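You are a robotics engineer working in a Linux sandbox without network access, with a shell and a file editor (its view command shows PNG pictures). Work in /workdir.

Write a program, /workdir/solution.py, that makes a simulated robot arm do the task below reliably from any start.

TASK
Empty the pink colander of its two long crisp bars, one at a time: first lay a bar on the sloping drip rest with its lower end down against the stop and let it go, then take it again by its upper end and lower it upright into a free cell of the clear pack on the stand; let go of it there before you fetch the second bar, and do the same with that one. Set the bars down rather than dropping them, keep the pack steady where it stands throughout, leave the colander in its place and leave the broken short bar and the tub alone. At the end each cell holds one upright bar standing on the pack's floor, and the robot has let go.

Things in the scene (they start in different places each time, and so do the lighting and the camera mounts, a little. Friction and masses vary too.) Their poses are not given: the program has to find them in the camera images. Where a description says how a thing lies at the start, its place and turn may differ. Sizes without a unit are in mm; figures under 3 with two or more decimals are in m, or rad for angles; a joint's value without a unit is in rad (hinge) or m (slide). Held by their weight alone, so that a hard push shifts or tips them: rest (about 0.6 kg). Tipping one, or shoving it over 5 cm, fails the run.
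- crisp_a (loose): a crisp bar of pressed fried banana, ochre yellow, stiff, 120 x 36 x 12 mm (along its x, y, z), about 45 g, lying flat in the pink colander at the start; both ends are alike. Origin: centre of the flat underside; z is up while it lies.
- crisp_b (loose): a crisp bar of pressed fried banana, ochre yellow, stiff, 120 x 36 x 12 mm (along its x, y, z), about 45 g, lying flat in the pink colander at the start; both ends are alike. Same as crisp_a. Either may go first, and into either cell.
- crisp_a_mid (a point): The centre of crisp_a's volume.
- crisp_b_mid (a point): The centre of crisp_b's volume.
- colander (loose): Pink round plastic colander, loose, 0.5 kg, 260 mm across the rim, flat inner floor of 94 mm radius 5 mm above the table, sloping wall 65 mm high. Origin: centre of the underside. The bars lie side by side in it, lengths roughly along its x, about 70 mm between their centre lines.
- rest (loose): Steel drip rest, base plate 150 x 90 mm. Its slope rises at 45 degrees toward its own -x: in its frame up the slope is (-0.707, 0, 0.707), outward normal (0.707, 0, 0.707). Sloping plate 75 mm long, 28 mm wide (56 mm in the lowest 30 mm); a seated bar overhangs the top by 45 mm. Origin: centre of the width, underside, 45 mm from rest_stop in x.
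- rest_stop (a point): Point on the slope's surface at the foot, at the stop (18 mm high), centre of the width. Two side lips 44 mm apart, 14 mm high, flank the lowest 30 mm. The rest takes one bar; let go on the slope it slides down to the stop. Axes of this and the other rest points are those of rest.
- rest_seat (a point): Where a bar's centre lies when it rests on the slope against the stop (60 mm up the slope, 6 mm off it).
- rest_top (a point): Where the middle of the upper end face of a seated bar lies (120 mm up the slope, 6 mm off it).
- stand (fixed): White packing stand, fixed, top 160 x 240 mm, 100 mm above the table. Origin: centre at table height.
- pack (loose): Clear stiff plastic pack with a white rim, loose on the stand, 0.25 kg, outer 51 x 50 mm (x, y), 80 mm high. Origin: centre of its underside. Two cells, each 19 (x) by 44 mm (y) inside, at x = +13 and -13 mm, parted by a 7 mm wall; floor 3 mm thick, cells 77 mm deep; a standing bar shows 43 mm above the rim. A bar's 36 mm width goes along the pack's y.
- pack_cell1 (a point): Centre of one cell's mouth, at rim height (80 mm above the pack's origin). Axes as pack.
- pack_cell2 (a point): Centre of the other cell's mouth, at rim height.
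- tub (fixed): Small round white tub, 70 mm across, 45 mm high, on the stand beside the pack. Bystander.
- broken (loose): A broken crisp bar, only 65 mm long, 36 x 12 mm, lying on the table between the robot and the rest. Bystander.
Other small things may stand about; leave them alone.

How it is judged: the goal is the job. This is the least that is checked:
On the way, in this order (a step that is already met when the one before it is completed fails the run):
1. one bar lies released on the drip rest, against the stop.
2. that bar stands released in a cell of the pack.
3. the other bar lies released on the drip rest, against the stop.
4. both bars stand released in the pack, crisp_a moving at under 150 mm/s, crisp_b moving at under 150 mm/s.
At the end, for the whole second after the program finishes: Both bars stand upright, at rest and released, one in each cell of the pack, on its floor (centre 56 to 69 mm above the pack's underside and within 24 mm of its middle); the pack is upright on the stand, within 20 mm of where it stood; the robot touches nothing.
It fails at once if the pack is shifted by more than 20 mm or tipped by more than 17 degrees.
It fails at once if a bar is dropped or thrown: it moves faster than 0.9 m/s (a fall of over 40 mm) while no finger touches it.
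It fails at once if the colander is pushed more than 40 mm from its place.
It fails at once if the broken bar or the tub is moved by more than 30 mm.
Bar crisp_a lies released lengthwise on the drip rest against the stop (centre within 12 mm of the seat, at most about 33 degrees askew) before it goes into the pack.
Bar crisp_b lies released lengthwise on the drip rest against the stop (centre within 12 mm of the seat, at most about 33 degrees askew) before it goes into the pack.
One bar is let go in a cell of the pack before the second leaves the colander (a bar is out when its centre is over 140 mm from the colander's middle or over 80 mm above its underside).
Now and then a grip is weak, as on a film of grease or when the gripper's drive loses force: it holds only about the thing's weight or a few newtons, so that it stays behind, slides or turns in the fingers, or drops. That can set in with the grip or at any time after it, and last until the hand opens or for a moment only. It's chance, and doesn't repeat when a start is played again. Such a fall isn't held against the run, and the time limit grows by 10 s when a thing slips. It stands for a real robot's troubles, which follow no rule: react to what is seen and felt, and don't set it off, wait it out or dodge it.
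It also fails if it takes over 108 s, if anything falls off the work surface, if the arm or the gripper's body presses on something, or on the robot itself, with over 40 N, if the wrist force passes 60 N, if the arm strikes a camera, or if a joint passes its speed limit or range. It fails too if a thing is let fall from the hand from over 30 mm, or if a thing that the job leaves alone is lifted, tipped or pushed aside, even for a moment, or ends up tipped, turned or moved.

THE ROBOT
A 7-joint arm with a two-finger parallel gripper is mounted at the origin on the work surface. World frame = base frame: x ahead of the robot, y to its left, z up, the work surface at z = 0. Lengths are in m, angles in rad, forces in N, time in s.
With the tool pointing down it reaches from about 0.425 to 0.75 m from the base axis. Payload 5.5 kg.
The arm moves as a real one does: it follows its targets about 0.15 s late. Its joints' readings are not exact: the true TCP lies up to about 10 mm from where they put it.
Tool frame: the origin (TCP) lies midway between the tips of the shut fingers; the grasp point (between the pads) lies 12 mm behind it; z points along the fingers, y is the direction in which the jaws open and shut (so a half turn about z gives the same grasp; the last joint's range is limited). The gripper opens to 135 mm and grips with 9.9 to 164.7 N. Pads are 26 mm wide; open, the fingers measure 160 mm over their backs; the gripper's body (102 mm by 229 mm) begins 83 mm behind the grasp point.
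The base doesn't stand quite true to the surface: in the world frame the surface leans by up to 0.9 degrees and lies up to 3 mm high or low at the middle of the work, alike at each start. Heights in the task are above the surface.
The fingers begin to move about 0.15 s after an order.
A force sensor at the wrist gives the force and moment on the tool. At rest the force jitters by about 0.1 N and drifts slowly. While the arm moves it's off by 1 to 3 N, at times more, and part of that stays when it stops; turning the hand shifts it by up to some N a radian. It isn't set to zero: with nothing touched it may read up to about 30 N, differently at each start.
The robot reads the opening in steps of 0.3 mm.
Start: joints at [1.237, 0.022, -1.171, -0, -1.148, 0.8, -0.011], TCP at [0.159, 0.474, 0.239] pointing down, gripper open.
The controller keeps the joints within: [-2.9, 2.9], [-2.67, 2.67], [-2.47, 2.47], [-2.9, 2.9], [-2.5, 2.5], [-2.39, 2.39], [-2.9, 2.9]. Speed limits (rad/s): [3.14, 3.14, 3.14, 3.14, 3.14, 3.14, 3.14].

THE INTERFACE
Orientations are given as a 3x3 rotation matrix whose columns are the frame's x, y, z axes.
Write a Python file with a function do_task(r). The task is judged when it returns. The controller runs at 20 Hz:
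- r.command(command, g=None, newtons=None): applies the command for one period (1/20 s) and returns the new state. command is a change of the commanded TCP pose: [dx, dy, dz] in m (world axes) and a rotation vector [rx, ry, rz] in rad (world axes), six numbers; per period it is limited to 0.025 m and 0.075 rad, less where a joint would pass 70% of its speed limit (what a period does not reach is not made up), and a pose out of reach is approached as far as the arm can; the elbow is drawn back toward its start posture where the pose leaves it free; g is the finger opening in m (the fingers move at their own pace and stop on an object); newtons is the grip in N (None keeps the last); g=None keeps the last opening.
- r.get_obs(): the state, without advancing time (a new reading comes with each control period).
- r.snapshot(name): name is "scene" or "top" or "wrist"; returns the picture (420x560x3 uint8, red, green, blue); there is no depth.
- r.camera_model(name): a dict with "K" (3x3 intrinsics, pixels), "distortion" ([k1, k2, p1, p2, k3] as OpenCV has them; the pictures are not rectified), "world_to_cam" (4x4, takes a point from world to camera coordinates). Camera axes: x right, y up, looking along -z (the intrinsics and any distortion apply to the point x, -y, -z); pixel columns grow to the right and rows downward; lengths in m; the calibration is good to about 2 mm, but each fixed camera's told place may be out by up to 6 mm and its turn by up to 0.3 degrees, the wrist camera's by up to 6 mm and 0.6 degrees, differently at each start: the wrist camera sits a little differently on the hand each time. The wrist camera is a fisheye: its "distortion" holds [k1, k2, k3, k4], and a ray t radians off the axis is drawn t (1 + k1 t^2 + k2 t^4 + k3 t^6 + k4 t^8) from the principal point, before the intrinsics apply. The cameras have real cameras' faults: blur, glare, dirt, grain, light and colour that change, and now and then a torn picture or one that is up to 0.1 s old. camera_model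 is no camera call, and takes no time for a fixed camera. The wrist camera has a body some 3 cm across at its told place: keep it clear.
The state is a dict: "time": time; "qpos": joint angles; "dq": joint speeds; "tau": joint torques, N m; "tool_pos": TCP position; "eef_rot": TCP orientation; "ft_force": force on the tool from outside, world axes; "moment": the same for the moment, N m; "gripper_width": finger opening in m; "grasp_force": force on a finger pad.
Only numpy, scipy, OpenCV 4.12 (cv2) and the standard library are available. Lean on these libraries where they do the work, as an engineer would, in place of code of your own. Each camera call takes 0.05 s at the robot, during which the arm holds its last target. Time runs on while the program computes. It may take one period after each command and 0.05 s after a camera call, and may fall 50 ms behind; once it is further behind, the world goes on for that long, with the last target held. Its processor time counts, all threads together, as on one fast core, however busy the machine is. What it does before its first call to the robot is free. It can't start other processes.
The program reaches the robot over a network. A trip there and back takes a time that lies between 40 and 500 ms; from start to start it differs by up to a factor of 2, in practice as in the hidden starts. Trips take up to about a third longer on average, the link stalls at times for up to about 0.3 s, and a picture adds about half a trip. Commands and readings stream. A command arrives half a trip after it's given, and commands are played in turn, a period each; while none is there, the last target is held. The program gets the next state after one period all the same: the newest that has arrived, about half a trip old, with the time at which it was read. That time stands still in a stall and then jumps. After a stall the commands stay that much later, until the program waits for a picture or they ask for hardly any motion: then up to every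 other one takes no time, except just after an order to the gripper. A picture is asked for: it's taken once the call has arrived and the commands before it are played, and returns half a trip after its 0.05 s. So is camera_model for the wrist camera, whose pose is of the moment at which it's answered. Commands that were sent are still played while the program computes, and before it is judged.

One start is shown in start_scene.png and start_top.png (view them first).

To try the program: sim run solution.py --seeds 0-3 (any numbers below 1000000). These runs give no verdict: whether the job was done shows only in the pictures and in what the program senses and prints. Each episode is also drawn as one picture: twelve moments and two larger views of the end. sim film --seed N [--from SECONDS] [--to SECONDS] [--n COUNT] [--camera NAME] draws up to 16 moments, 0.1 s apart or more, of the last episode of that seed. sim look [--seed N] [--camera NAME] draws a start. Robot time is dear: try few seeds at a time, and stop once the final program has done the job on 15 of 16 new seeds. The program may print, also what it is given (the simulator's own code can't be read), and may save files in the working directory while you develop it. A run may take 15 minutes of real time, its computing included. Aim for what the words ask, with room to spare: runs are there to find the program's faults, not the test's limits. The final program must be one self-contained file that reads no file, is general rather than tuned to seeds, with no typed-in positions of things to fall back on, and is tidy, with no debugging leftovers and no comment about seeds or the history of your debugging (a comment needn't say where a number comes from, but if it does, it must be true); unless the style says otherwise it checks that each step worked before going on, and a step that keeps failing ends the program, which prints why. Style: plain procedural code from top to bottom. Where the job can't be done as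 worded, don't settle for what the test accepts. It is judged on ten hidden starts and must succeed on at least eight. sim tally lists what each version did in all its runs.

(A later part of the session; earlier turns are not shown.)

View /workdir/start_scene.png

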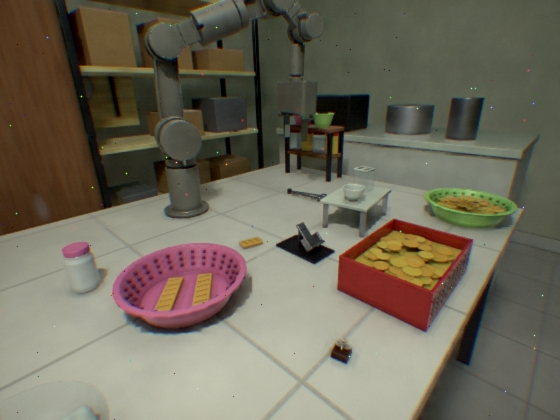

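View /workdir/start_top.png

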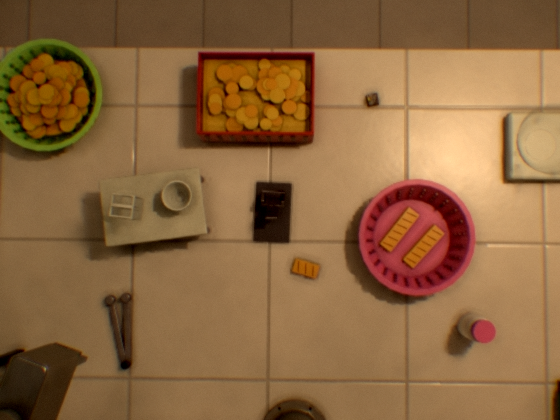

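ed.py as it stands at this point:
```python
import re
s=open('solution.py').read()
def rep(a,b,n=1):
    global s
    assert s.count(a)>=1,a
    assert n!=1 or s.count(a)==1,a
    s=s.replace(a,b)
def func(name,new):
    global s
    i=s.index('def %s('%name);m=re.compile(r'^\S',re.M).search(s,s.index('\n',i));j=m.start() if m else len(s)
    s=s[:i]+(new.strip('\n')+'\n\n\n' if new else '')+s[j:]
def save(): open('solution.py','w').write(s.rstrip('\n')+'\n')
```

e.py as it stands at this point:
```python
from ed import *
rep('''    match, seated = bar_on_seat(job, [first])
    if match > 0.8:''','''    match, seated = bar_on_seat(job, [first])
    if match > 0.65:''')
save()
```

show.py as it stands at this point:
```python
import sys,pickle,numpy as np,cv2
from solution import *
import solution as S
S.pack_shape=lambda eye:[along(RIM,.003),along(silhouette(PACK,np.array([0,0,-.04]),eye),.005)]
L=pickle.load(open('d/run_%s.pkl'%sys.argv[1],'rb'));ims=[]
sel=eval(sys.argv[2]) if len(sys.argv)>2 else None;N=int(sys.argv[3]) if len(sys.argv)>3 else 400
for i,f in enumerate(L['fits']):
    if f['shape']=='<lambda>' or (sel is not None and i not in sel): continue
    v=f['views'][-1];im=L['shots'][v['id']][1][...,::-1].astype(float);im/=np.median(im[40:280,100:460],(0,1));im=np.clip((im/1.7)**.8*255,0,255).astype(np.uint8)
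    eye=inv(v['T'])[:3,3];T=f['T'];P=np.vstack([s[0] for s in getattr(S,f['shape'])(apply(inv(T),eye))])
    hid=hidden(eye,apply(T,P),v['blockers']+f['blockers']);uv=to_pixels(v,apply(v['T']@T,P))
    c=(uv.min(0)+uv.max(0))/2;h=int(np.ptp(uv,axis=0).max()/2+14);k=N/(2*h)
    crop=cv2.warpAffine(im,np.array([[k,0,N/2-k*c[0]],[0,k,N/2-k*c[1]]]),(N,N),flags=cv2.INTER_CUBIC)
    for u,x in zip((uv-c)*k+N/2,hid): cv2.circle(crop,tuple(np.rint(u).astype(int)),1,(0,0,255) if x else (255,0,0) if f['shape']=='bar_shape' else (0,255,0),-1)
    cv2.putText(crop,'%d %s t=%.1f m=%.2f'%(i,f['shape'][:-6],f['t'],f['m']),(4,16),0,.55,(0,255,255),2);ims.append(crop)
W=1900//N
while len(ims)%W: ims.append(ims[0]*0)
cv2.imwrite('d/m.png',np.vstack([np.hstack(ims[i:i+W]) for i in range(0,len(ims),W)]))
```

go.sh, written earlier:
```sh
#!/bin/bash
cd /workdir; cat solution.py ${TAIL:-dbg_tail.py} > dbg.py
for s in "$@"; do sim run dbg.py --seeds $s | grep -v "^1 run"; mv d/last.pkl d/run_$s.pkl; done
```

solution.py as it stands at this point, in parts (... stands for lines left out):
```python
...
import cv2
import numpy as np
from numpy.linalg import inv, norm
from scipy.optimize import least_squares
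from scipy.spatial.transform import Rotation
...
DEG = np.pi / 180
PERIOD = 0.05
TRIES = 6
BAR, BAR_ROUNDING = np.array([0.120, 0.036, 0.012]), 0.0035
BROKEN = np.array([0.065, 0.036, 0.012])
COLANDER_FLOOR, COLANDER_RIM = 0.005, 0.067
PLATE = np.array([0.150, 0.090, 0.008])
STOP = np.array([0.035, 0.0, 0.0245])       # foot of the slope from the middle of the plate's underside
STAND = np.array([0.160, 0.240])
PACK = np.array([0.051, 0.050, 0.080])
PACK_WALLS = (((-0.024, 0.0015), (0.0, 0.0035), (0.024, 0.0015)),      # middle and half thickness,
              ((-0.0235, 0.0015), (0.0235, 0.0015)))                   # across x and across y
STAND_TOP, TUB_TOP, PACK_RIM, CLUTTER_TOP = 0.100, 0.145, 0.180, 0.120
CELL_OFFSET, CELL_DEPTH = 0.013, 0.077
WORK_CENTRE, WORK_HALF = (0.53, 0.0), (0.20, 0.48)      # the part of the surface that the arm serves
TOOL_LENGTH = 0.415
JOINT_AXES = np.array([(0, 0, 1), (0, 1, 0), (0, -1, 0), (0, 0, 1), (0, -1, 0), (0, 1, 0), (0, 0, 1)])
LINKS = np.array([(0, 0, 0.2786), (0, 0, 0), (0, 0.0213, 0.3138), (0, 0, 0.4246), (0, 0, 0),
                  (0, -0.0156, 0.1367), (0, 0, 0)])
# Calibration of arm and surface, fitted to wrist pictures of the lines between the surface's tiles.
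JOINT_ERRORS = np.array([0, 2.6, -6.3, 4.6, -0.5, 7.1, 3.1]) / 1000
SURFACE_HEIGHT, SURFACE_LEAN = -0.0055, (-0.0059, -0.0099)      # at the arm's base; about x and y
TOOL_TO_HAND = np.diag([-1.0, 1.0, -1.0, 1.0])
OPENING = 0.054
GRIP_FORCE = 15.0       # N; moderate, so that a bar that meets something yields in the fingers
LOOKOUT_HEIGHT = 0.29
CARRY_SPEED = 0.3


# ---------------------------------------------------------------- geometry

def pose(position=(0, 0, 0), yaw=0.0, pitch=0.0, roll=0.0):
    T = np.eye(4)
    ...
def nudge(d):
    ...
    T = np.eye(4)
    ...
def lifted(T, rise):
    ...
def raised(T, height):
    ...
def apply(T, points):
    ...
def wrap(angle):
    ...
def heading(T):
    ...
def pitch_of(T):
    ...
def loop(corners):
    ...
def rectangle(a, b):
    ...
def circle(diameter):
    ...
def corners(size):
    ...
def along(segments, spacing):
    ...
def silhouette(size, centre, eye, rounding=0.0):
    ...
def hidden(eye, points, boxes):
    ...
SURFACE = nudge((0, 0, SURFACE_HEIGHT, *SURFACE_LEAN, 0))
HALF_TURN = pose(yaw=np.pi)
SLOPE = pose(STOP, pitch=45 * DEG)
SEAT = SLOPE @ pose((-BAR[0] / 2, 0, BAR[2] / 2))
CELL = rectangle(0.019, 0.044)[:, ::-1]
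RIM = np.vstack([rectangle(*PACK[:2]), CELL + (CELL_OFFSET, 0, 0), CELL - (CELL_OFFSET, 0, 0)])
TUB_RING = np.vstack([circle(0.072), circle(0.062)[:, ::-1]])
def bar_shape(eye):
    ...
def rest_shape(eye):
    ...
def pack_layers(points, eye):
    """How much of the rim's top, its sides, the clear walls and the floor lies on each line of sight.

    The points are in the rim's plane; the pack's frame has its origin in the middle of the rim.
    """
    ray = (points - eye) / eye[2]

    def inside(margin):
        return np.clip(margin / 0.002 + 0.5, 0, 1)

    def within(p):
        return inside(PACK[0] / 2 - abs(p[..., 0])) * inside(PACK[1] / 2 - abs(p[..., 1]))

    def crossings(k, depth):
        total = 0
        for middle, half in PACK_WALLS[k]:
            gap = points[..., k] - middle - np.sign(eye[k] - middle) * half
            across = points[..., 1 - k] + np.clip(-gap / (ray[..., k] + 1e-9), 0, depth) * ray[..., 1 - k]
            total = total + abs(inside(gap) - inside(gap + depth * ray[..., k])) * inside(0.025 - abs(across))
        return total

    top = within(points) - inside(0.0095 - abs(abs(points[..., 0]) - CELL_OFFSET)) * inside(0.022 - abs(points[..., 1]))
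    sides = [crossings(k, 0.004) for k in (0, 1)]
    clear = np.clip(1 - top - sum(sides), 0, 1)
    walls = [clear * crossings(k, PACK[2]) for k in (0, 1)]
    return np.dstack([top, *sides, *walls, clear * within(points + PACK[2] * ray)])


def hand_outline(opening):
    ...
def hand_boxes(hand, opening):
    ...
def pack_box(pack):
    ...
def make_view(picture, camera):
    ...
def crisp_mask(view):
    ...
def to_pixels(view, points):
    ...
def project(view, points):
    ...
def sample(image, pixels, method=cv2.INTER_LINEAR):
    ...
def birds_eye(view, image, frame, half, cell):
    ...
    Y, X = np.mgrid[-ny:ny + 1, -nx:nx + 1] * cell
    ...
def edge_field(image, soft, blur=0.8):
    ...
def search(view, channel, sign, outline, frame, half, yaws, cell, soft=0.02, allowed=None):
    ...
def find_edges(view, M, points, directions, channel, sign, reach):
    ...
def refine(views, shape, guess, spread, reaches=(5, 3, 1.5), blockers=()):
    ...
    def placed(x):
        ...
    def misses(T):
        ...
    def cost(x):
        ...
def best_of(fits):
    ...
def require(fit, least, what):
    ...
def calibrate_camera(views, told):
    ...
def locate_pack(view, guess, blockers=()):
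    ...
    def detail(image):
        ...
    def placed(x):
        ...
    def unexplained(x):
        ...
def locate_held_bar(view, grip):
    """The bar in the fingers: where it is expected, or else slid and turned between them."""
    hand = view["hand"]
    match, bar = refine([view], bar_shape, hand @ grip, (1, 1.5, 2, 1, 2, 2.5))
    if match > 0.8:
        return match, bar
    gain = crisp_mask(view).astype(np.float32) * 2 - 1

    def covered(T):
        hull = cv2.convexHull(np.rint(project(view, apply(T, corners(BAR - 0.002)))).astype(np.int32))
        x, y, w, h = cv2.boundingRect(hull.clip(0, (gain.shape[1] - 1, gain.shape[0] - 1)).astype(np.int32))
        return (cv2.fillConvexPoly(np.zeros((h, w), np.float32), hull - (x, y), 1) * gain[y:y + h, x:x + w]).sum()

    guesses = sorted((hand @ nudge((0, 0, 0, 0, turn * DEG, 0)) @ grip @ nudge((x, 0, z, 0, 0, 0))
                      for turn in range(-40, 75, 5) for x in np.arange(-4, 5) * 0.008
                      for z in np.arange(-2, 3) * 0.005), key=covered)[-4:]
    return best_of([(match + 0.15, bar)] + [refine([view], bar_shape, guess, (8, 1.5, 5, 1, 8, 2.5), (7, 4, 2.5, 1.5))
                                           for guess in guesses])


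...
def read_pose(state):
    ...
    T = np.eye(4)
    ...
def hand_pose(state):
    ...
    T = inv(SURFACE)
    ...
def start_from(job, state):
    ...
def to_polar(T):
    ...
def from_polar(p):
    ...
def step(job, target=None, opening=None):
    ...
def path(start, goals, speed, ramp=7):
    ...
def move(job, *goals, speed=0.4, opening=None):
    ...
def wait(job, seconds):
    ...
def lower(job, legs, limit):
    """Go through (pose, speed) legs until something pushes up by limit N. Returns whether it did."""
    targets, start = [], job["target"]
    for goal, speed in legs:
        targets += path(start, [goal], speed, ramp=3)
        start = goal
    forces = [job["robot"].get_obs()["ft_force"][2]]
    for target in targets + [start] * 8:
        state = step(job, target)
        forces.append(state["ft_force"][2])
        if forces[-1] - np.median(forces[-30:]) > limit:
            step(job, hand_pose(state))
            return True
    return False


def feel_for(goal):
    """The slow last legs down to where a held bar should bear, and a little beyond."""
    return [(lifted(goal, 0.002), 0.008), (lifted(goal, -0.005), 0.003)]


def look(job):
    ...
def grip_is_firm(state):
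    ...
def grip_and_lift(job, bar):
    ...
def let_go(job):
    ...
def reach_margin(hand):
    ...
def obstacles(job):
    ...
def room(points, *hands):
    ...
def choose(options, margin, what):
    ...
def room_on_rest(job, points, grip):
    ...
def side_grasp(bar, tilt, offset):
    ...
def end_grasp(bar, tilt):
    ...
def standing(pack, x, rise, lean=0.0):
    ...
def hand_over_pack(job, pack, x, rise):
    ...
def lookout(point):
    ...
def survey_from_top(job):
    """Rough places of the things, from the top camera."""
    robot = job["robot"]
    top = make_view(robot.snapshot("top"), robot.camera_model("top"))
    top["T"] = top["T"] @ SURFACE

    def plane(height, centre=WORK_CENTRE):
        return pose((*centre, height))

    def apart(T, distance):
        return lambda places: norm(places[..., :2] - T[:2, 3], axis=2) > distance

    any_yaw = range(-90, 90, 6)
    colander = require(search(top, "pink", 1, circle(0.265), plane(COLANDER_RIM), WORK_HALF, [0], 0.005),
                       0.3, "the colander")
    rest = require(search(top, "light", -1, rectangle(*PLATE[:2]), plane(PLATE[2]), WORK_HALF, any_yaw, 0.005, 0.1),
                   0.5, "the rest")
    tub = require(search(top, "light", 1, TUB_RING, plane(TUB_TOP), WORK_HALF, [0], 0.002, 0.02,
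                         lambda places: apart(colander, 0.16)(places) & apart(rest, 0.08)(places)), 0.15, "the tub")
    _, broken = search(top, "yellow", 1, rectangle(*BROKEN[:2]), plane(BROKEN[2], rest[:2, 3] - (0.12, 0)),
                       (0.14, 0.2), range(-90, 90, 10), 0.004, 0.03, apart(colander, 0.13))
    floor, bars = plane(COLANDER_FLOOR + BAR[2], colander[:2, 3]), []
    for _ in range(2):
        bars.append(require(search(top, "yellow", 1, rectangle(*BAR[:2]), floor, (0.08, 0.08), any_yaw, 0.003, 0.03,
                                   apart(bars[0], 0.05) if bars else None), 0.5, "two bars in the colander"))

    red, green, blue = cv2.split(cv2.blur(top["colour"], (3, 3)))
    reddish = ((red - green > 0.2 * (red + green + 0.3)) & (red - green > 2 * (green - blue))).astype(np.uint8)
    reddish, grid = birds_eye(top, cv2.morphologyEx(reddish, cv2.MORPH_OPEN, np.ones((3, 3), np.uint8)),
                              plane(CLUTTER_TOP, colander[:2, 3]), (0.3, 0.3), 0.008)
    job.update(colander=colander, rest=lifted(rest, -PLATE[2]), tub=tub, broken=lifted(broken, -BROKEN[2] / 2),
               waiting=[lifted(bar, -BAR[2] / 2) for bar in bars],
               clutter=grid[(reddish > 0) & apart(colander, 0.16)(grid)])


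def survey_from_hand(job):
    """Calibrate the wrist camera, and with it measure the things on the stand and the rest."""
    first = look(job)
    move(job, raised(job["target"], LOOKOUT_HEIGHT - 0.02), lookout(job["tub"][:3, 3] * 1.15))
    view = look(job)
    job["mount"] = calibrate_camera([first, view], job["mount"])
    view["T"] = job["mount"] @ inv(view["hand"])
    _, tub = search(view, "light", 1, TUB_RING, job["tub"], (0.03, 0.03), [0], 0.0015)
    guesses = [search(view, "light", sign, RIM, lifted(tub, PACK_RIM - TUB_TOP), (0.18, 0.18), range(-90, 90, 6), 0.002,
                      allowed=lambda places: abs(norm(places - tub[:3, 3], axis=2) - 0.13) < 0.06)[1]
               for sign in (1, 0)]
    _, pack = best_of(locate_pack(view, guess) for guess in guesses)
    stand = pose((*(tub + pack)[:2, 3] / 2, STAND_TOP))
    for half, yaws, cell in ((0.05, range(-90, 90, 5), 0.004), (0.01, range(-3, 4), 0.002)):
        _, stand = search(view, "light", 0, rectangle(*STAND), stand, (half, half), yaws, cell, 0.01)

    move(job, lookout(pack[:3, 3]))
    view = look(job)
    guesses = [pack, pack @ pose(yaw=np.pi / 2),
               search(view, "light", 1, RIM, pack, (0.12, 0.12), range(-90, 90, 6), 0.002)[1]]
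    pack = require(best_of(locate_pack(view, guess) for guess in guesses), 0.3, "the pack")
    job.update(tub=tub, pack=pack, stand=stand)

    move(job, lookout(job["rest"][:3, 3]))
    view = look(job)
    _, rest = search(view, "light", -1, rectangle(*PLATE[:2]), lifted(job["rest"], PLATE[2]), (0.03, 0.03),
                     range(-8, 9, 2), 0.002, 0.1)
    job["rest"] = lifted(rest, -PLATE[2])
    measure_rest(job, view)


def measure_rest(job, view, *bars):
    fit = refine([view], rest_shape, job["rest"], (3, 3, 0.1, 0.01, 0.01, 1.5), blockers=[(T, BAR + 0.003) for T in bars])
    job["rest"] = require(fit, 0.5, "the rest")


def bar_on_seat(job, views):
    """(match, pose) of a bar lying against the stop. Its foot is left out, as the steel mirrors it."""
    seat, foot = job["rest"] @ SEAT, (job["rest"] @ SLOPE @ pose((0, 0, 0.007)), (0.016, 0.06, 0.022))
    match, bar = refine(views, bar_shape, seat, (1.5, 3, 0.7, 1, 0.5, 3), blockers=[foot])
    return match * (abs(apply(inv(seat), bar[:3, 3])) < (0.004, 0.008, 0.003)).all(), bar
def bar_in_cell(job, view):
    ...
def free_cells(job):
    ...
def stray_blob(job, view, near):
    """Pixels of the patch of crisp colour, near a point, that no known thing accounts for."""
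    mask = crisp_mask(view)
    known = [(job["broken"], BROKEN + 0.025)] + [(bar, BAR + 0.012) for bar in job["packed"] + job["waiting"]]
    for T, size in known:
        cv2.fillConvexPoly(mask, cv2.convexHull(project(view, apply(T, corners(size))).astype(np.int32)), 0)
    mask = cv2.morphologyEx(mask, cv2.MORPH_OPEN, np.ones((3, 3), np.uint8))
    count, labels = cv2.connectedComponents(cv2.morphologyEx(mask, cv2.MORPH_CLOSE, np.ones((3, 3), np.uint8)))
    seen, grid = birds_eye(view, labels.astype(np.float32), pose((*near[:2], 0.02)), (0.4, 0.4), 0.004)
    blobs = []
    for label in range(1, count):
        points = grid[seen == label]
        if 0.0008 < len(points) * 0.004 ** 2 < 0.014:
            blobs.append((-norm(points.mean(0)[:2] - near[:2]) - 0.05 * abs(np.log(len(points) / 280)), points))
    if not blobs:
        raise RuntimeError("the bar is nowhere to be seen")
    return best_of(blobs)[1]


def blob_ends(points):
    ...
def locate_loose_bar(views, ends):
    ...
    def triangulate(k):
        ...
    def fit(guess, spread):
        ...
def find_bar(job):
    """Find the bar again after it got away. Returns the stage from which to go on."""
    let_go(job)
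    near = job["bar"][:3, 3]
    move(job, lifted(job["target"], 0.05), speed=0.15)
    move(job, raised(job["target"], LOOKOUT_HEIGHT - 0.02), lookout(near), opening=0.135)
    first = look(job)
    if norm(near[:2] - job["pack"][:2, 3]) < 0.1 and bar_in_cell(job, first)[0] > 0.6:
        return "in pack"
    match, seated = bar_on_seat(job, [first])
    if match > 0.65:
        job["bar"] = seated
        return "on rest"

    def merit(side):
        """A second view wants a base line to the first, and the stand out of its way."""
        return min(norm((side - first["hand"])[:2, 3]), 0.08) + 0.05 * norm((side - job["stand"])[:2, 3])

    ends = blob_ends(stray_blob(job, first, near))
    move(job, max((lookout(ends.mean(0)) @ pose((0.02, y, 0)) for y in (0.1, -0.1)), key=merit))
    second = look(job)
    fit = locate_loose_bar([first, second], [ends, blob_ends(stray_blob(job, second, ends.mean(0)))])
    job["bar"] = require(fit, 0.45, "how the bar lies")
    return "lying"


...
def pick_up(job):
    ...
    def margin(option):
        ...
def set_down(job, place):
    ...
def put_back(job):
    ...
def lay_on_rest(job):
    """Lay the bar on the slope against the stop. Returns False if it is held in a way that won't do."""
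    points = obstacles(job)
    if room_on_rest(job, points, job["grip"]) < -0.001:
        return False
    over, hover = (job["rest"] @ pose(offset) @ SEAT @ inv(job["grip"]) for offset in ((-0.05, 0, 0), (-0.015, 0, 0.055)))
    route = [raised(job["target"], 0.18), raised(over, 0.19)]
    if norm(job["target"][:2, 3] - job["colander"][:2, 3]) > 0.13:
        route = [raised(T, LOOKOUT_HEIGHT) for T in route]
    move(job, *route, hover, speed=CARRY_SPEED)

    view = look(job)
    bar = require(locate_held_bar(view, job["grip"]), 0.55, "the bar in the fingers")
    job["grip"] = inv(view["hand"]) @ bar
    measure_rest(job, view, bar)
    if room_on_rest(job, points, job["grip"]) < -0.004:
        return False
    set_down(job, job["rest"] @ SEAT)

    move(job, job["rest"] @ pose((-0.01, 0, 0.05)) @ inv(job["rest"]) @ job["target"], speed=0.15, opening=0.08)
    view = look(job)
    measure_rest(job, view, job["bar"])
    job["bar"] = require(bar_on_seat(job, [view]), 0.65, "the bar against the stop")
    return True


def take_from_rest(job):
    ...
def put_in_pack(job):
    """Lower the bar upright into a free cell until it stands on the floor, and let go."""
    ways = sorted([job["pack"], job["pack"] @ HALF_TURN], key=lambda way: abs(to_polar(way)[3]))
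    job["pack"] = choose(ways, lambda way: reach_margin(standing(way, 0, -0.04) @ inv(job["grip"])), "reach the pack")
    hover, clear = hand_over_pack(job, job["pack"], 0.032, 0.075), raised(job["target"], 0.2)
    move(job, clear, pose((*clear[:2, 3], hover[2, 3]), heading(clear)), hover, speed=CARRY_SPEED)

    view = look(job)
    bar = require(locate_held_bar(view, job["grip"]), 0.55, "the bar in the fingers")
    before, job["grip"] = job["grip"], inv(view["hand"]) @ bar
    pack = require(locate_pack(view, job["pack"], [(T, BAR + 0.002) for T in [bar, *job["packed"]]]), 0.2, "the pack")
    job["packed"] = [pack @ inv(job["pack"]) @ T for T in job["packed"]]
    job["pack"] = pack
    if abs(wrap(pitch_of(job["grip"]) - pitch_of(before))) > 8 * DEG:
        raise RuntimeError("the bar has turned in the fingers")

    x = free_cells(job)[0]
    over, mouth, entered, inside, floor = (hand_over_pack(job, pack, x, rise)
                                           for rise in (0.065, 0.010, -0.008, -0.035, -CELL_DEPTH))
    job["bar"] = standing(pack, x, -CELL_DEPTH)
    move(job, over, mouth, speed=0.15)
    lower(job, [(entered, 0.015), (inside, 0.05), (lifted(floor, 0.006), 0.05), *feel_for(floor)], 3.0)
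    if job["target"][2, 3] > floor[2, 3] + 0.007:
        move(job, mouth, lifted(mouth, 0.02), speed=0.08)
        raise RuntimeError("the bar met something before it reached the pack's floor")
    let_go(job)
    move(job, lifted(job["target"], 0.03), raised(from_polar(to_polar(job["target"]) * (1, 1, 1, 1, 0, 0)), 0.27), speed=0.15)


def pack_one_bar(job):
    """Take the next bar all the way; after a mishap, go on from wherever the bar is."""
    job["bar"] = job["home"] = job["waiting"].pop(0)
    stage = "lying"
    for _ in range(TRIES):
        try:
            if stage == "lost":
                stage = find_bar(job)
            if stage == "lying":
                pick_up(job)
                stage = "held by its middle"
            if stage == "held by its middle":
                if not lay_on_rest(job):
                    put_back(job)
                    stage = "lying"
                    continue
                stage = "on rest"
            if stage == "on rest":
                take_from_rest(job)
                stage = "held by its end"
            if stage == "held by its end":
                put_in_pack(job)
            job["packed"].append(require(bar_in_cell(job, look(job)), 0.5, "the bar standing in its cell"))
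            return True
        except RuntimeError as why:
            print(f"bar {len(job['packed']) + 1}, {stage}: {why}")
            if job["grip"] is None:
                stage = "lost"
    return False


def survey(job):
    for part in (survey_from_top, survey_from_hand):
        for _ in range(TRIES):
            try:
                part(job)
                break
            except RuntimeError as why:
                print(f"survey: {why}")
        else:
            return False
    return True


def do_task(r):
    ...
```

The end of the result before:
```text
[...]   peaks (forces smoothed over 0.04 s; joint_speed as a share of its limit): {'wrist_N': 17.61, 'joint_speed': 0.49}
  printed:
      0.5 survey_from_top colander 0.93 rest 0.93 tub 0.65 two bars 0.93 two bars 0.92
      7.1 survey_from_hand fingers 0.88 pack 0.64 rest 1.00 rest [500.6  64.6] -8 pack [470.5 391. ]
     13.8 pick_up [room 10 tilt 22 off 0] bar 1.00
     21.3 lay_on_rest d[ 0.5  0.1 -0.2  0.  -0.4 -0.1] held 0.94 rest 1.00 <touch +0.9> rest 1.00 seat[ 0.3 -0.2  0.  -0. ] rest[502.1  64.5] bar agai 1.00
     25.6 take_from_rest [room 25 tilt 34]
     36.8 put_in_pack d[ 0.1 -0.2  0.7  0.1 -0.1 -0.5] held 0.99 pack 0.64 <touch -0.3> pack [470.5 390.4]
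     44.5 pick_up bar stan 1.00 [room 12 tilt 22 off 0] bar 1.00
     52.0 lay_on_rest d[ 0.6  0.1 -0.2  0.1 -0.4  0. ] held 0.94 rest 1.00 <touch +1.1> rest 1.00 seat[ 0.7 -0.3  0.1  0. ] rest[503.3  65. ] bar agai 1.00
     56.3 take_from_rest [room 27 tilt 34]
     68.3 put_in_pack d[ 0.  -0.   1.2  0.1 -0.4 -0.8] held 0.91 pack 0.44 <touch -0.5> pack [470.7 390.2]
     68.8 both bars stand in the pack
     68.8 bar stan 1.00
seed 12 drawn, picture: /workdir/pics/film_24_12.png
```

```bash
cd /workdir && cat > e.py <<'X'
from ed import *
rep('''    top = within(points) - inside(0.0095 - abs(abs(points[..., 0]) - CELL_OFFSET)) * inside(0.022 - abs(points[..., 1]))
''','''    mouths = inside(0.0095 - abs(abs(points[..., 0]) - CELL_OFFSET)) * inside(0.022 - abs(points[..., 1]))
    top = within(points) - mouths
''')
rep('''    return best_of([(match + 0.15, bar)] + [refine([view], bar_shape, guess, (8, 1.5, 5, 1, 8, 2.5), (7, 4, 2.5, 1.5))
                                           for guess in guesses])
''','''    fits = [refine([view], bar_shape, guess, (8, 1.5, 5, 1, 8, 2.5), (7, 4, 2.5, 1.5)) for guess in guesses]
    return best_of([(match + 0.15, bar)] + fits)
''')
rep('''    guesses = [search(view, "light", sign, RIM, lifted(tub, PACK_RIM - TUB_TOP), (0.18, 0.18), range(-90, 90, 6), 0.002,
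''','''    guesses = [search(view, "light", sign, RIM, lifted(tub, PACK_RIM - TUB_TOP), (0.18, 0.18), ANY_YAW, 0.002,
''')
rep('''(0.12, 0.12), range(-90, 90, 6), 0.002)''','''(0.12, 0.12), ANY_YAW, 0.002)''')
rep('''    any_yaw = range(-90, 90, 6)
''','')
rep('any_yaw','ANY_YAW',2)
rep('''TRIES = 6
''','''TRIES = 6
ANY_YAW = range(-90, 90, 6)     # degrees
''')
func('measure_rest','''def measure_rest(job, view, *bars):
    blockers = [(bar, BAR + 0.003) for bar in bars]
    fit = refine([view], rest_shape, job["rest"], (3, 3, 0.1, 0.01, 0.01, 1.5), blockers=blockers)
    job["rest"] = require(fit, 0.5, "the rest")
''')
rep('''    over, hover = (job["rest"] @ pose(offset) @ SEAT @ inv(job["grip"]) for offset in ((-0.05, 0, 0), (-0.015, 0, 0.055)))
''','''    over, hover = (job["rest"] @ pose(offset) @ SEAT @ inv(job["grip"])
                   for offset in ((-0.05, 0, 0), (-0.015, 0, 0.055)))
''')
rep('''    move(job, lifted(job["target"], 0.03), raised(from_polar(to_polar(job["target"]) * (1, 1, 1, 1, 0, 0)), 0.27), speed=0.15)
''','''    upright = pose(job["target"][:3, 3], heading(job["target"]))
    move(job, lifted(job["target"], 0.03), raised(upright, TRAVEL_HEIGHT), speed=0.15)
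''')
rep('LOOKOUT_HEIGHT - 0.02','TRAVEL_HEIGHT',4)
rep('''LOOKOUT_HEIGHT = 0.29
''','''TRAVEL_HEIGHT, LOOKOUT_HEIGHT = 0.27, 0.29
''')
rep('''                stage = "lost"
    return False
''','''                stage = "lost"
    print(f"giving up on bar {len(job['packed']) + 1} after {TRIES} tries")
    return False
''')
rep('''        else:
            return False
    return True
''','''        else:
            print(f"giving up on the survey after {TRIES} tries")
            return False
    return True
''')
rep('''                if not lay_on_rest(job):
                    put_back(job)
''','''                if not lay_on_rest(job):
                    print(f"bar {len(job['packed']) + 1}, {stage}: it cannot be laid on the rest with this grip")
                    put_back(job)
''')
rep('''def survey(job):
''','''def survey(job):
    """Find the things. Returns whether all were found."""
''')
rep('''    """Pixels of the patch of crisp colour, near a point, that no known thing accounts for."""''','''    """Points, just over the surface, of a patch of crisp colour that no known thing accounts for."""''')
save()
X
python3 e.py; awk 'length>120{print FILENAME": "FNR": "length}' solution.py; python3 - <<'X'
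import ast,re
src=open('/workdir/solution.py').read();t=ast.parse(src)
names=[n.name for n in t.body if isinstance(n,ast.FunctionDef)]+[x.id for n in t.body if isinstance(n,ast.Assign) for x in ast.walk(n.targets[0]) if isinstance(x,ast.Name)]
print([n for n in names if len(re.findall(r'\b%s\b'%n,src))<2])
for f in t.body:
    if isinstance(f,ast.FunctionDef):
        st={x.id for x in ast.walk(f) if isinstance(x,ast.Name) and isinstance(x.ctx,ast.Store)}|{a.arg for a in ast.walk(f) if isinstance(a,ast.arg)}
        ld={x.id for x in ast.walk(f) if isinstance(x,ast.Name) and isinstance(x.ctx,ast.Load)}
        if st-ld-{'_'}: print(f.name,st-ld-{'_'})
X
wc -l solution.py; ./go.sh 13 26
```

```text
['do_task']
calibrate_camera {'eye'}
1021 solution.py
seed 13: ran (65.5 s, 1.33 s of it while the program computed)
  peaks (forces smoothed over 0.04 s; joint_speed as a share of its limit): {'wrist_N': 16.29, 'joint_speed': 0.51}
  printed:
      0.6 survey_from_top colander 0.90 rest 0.93 tub 0.63 two bars 0.94 two bars 0.93
      7.6 survey_from_hand fingers 0.95 pack 0.44 rest 0.97 rest [578.2 -69.3] -23 pack [553.6 224.1]
     14.2 pick_up [room 12 tilt 22 off 0] bar 1.00
     21.5 lay_on_rest d[ 0.3  0.2  0.   0.  -0.1 -0.2] held 0.96 rest 0.86 <touch +0.9> rest 0.93 seat[ 0.3 -1.7 -0.1  0.2] rest[578.6 -69.6] bar agai 1.00
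     26.0 take_from_rest [room 13 tilt 38]
     35.0 put_in_pack d[ 0.  -0.9  1.2 -0.  -0.6 -0.7] held 0.95 pack 0.65 <touch -0.3> pack [555.1 225. ]
     42.4 pick_up bar stan 0.96 [room 12 tilt 22 off 0] bar 1.00
     49.8 lay_on_rest d[ 0.4  0.4 -0.1  0.1 -0.1 -0.1] held 0.95 rest 0.89 <touch +0.8> rest 0.97 seat[ 0.4 -0.8 -0.1  0.2] rest[578.6 -69.1] bar agai 1.00
     54.3 take_from_rest [room 12 tilt 38]
     63.5 put_in_pack d[ 0.  -0.7  1.3  0.  -0.6 -0.3] held 0.90 pack 0.53 <touch -0.2> pack [554.8 224.9]
     64.1 both bars stand in the pack
     64.1 bar stan 1.00
seed 13 drawn, picture: /workdir/pics/film_25_13.png
seed 26: ran (78.78 s, 1.47 s of it while the program computed)
  peaks (forces smoothed over 0.04 s; joint_speed as a share of its limit): {'wrist_N': 27.53, 'joint_speed': 0.5}
  printed:
      0.7 survey_from_top colander 0.92 rest 0.94 tub 0.62 two bars 0.94 two bars 0.93
      9.8 survey_from_hand fingers 0.90 pack 0.60 rest 0.98 rest [556.4  19.7] 42 pack [ 535.3 -269.5]
     15.7 pick_up [room 11 tilt 22 off 0] bar 1.00
     15.7 bar 1, lying: the bar slipped out of the fingers
     20.6 find_bar seat[0. 0. 0. 0.] rest[556.4  19.7] how bar  1.00
     26.2 pick_up [room 11 tilt 22 off 0] bar 1.00
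     33.4 lay_on_rest d[-0.1  0.7 -0.4 -0.  -0.5  0.1] held 0.98 rest 0.83 <touch +1.4> rest 1.00 seat[0.6 1.8 0.1 0.1] rest[558.2  21.2] bar agai 1.00
     37.9 take_from_rest [room 19 tilt 38]
     47.7 put_in_pack d[-0.   0.   1.3  0.1 -0.1  0.2] held 0.96 pack 0.59 <touch -0.6> pack [ 535.  -271.9]
     55.3 pick_up bar stan 1.00 [room 12 tilt 22 off 0] bar 1.00
     61.9 lay_on_rest d[ 0.3  0.6  0.5  0.  -0.2  0.2] held 0.94 rest 0.94 <touch +3.5> rest 1.00 seat[ 0.4  2.3  0.1 -0.2] rest[560.5  23.5] bar agai 1.00
     66.4 take_from_rest [room 18 tilt 38]
     76.7 put_in_pack d[ 0.1  0.2  1.3  0.1 -0.2  0.5] held 0.97 pack 0.54 <touch -0.6> pack [ 534.9 -271.4]
     77.3 both bars stand in the pack
     77.3 bar stan 1.00
seed 26 drawn, picture: /workdir/pics/film_26_26.png
```

```bash
cd /workdir && python3 tr.py 26; cat tr.py | head -30
```

View /workdir/d/m2.png

```text
[-0.69, -0.39, -2.02, -0.24, -1.17, 0.1, -1.53] [1.24, 0.63, -0.4, 0.66, -0.72, 1.48, 0.84]
import sys,pickle,numpy as np,cv2
L=pickle.load(open('d/run_%s.pkl'%sys.argv[1],'rb'))
np.set_printoptions(precision=1,suppress=True,linewidth=170,floatmode='fixed')
if len(sys.argv)>2:
  for a,b in eval(sys.argv[2]):
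    print('--')
    for c,g,o in L['steps']:
        if a<=o['time']<=b: print('%.2f'%o['time'],c[:3]*1e3,g,o['tool_pos']*1e3,o['ft_force'],'w%.1f gf%.1f'%(o['gripper_width']*1e3,o['grasp_force']),np.round(o['moment'],2).tolist())
else:
    t=np.array([s[2]['time'] for s in L['steps']]);W=1900;im=np.full((900,W,3),255,np.uint8);k=(W-20)/t[-1]
    def pl(y,y0,sc,col): cv2.polylines(im,[np.c_[t*k+10,y0-y*sc].astype(np.int32)],False,col,1,cv2.LINE_AA)
    for s in range(0,int(t[-1]),2): cv2.line(im,(int(s*k+10),0),(int(s*k+10),900),(225,)*3);cv2.putText(im,str(s),(int(s*k+10),12),0,.4,0)
    for y in range(0,900,50): cv2.line(im,(0,y),(W,y),(235,)*3)
    F=np.array([s[2]['ft_force'] for s in L['steps']]);F-=np.median(F,0)
    pl(F[:,2],300,10,(255,0,0));pl(F[:,0],400,10,(0,0,255));pl(F[:,1],500,10,(0,150,0))
    pl(np.array([s[2]['tool_pos'][2] for s in L['steps']]),890,1000,(0,0,0));pl(np.array([s[2]['gripper_width'] for s in L['steps']]),890,1000,(200,0,200));pl(np.array([s[2]['grasp_force'] for s in L['steps']]),890,2,(0,150,255))
    cv2.imwrite('d/m2.png',im)
    Q=np.array([s[2]['qpos'] for s in L['steps']]);print(np.round(Q.min(0),2).tolist(),np.round(Q.max(0),2).tolist())
```

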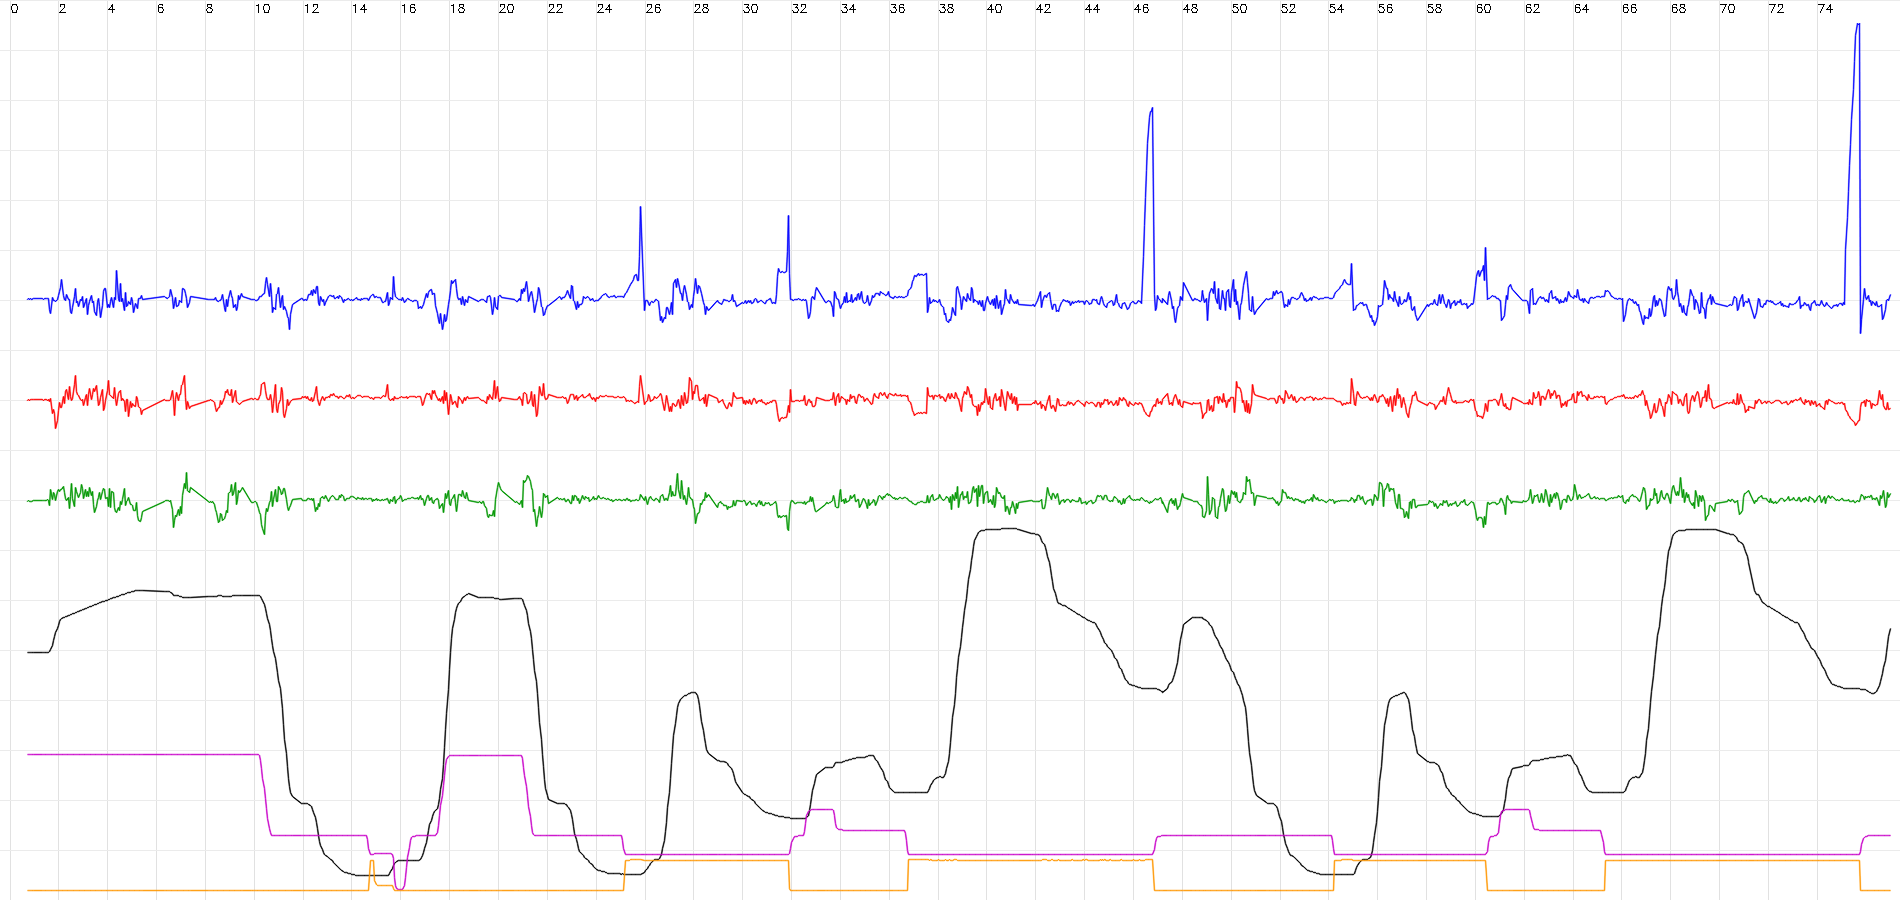

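```bash
cd /workdir && cat > e.py <<'X'
from ed import *
rep('''(lifted(goal, -0.005), 0.003)]''','''(lifted(goal, -0.005), 0.002)]''')
save()
X
python3 e.py; cp solution.py sol_v4.py; sim run solution.py --seeds 100-103
```

```text
seed 100: ran (78.81 s, 1.82 s of it while the program computed)
  peaks (forces smoothed over 0.04 s; joint_speed as a share of its limit): {'wrist_N': 20.12, 'joint_speed': 0.52}
  printed:
    bar 2, held by its end: the bar met something before it reached the pack's floor
    both bars stand in the pack
seed 101: ran (74.33 s, 1.23 s of it while the program computed)
  peaks (forces smoothed over 0.04 s; joint_speed as a share of its limit): {'wrist_N': 16.03, 'joint_speed': 0.67}
  printed:
    both bars stand in the pack
seed 102: ran (74.07 s, 1.28 s of it while the program computed)
  peaks (forces smoothed over 0.04 s; joint_speed as a share of its limit): {'wrist_N': 16.75, 'joint_speed': 0.52}
  printed:
    both bars stand in the pack
seed 103: ran (54.96 s, 1.63 s of it while the program computed)
  peaks (forces smoothed over 0.04 s; joint_speed as a share of its limit): {'wrist_N': 28.91, 'joint_speed': 0.42}
  printed:
    bar 1, held by its end: the bar met something before it reached the pack's floor
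    bar 1, held by its end: the bar met something before it reached the pack's floor
    bar 1, held by its end: the bar met something before it reached the pack's floor
    bar 1, held by its end: the bar met something before it reached the pack's floor
    bar 1, held by its end: the bar met something before it reached the pack's floor
    bar 1, held by its end: the bar met something before it reached the pack's floor
    giving up on bar 1 after 6 tries
    gave up after 6 tries, for the reasons above
seed 100 drawn, picture: /workdir/pics/film_30_100.png
seed 101 drawn, picture: /workdir/pics/film_30_101.png
seed 102 drawn, picture: /workdir/pics/film_30_102.png
seed 103 drawn, picture: /workdir/pics/film_30_103.png
4 run
```

View /workdir/pics/film_30_103.png

```bash
cd /workdir && tail -12 solution.py; sim film --seed 103 --from 27 --to 36 --n 12 --camera wrist
```

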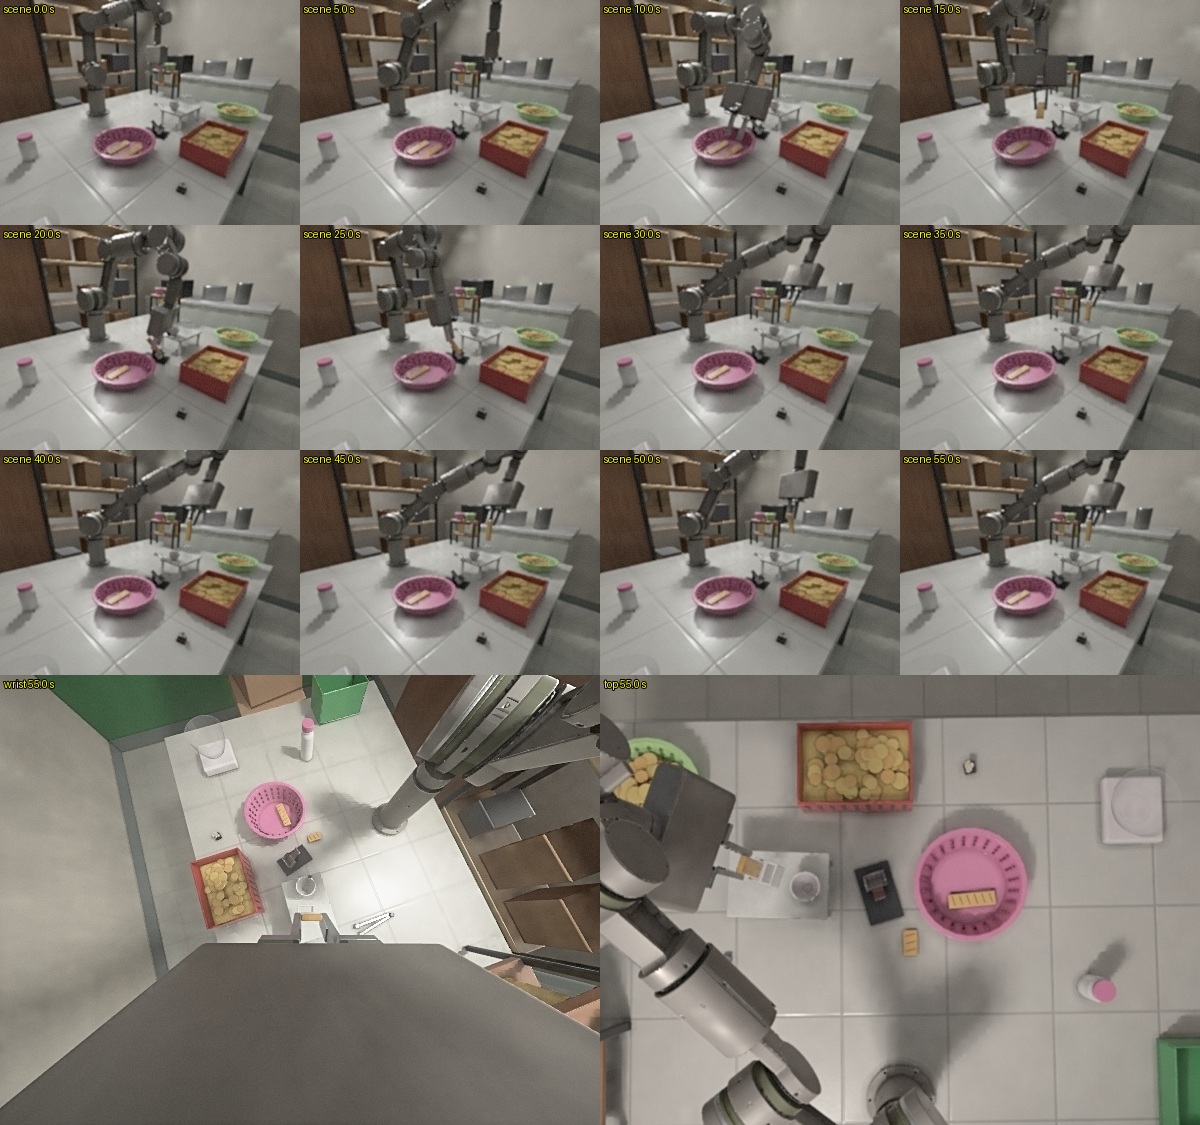

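```text
            return False
    return True


def do_task(r):
    camera, state = r.camera_model("wrist"), r.get_obs()
    job = dict(robot=r, camera=camera, mount=camera["world_to_cam"] @ read_pose(state), grip=None, packed=[])
    start_from(job, state)
    if survey(job) and pack_one_bar(job) and pack_one_bar(job):
        print("both bars stand in the pack")
    else:
        print(f"gave up after {TRIES} tries, for the reasons above")
picture: /workdir/pics/part_2_103.png
```

```bash
cd /workdir && cat > e.py <<'X'
from ed import *
rep('''    print(f"giving up on bar {len(job['packed']) + 1} after {TRIES} tries")
''','')
rep('''            print(f"giving up on the survey after {TRIES} tries")
''','')
save()
X
python3 e.py; ./go.sh 103; python3 tr.py 103; python3 show.py 103 "[i for i,f in enumerate(L['fits']) if f['by'] in('pack','locate_held_bar')][:15]" 380
```

View /workdir/d/m.png

```text
seed 103: ran (105.35 s, 2.7 s of it while the program computed)
  peaks (forces smoothed over 0.04 s; joint_speed as a share of its limit): {'wrist_N': 27.78, 'joint_speed': 0.43}
  printed:
      0.5 survey_from_top colander 0.90 rest 0.93 tub 0.41 two bars 0.93 two bars 0.93
      6.9 survey_from_hand fingers 0.96 pack 0.62 rest 1.00 rest [517.6  50.1] 16 pack [557.5 302.5]
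     13.4 pick_up [room 3 tilt 30 off 0] bar 1.00
     20.9 lay_on_rest d[ 0.2  0.2 -0.4 -0.1  0.2 -0.1] held 0.91 rest 1.00 <touch +0.4> rest 1.00 seat[ 0.6 -0.1 -0.   0.5] rest[518.9  49. ] bar agai 1.00
     25.0 take_from_rest [room 7 tilt 14]
     31.1 put_in_pack d[ 0.   0.7 -1.3 -0.1  2.5  0.2] held 1.00 pack 0.73 <touch +75.2> pack [556.7 301.9]
     31.1 bar 1, held by its end: the bar met something before it reached the pack's floor
     35.6 put_in_pack d[ 0.1 -0.  -1.1 -0.2  0.3 -0.1] held 0.97 pack 0.70 <touch +75.1> pack [556.4 302.7]
     35.6 bar 1, held by its end: the bar met something before it reached the pack's floor
     40.2 put_in_pack d[ 0.1 -0.1 -0.2 -0.3  0.2 -0. ] held 0.97 pack 0.69 <touch +74.9> pack [556.4 302. ]
     40.2 bar 1, held by its end: the bar met something before it reached the pack's floor
     51.6 put_in_pack d[ 0.   0.4 -0.9 -0.1  0.2  0.4] held 1.00 pack 0.70 <touch -5.1> pack [556.4 302.1]
     59.8 pick_up bar stan 0.75 [room 2 tilt 0 off 0] bar 1.00
     67.5 lay_on_rest d[ 0.5  0.3 -0.5  0.  -0.  -0.2] held 0.97 rest 1.00 <touch +0.1> rest 1.00 seat[-0.4 -0.4 -0.1  0.5] rest[517.1  49.9] bar agai 1.00
     72.2 take_from_rest [room 4 tilt 14]
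     78.7 put_in_pack d[ 0.1  0.9 -1.9 -0.4  2.6  0.3] held 0.97 pack 0.26 <touch +77.0> pack [557.2 302. ]
     78.7 bar 2, held by its end: the bar met something before it reached the pack's floor
     83.5 put_in_pack d[ 0.1  0.2 -0.1 -0.1 -0.1  0.1] held 0.95 pack 0.27 <touch +76.7> pack [551.  296.8]
     83.5 bar 2, held by its end: the bar met something before it reached the pack's floor
     88.4 put_in_pack d[ 0.1 -0.1 -0.6 -0.2  0.3 -0. ] held 0.83 pack 0.74 <touch +75.1> pack [552.5 290.1]
     88.4 bar 2, held by its end: the bar met something before it reached the pack's floor
     93.7 put_in_pack d[ 0.1 -0.  -0.  -0.1 -0.   0.2] held 0.92 pack 0.66 <touch +74.9> pack [553.  289.9]
     93.7 bar 2, held by its end: the bar met something before it reached the pack's floor
     99.0 put_in_pack d[ 0.1 -0.   0.  -0.1 -0.  -0.3] held 0.89 pack 0.66 <touch +74.9> pack [553. 290.]
     99.0 bar 2, held by its end: the bar met something before it reached the pack's floor
    103.9 put_in_pack d[ 0.1 -0.2  0.  -0.1 -0.   0.2] held 0.92 pack 0.65 <touch +74.9> pack [553.  290.2]
    103.9 bar 2, held by its end: the bar met something before it reached the pack's floor
    103.9 gave up after 6 tries, for the reasons above
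    103.9
seed 103 drawn, picture: /workdir/pics/film_31_103.png
[-0.39, -0.37, -1.83, -0.55, -1.17, 0.29, -0.81] [1.24, 1.06, -0.12, 0.13, -0.3, 2.09, 1.76]
```

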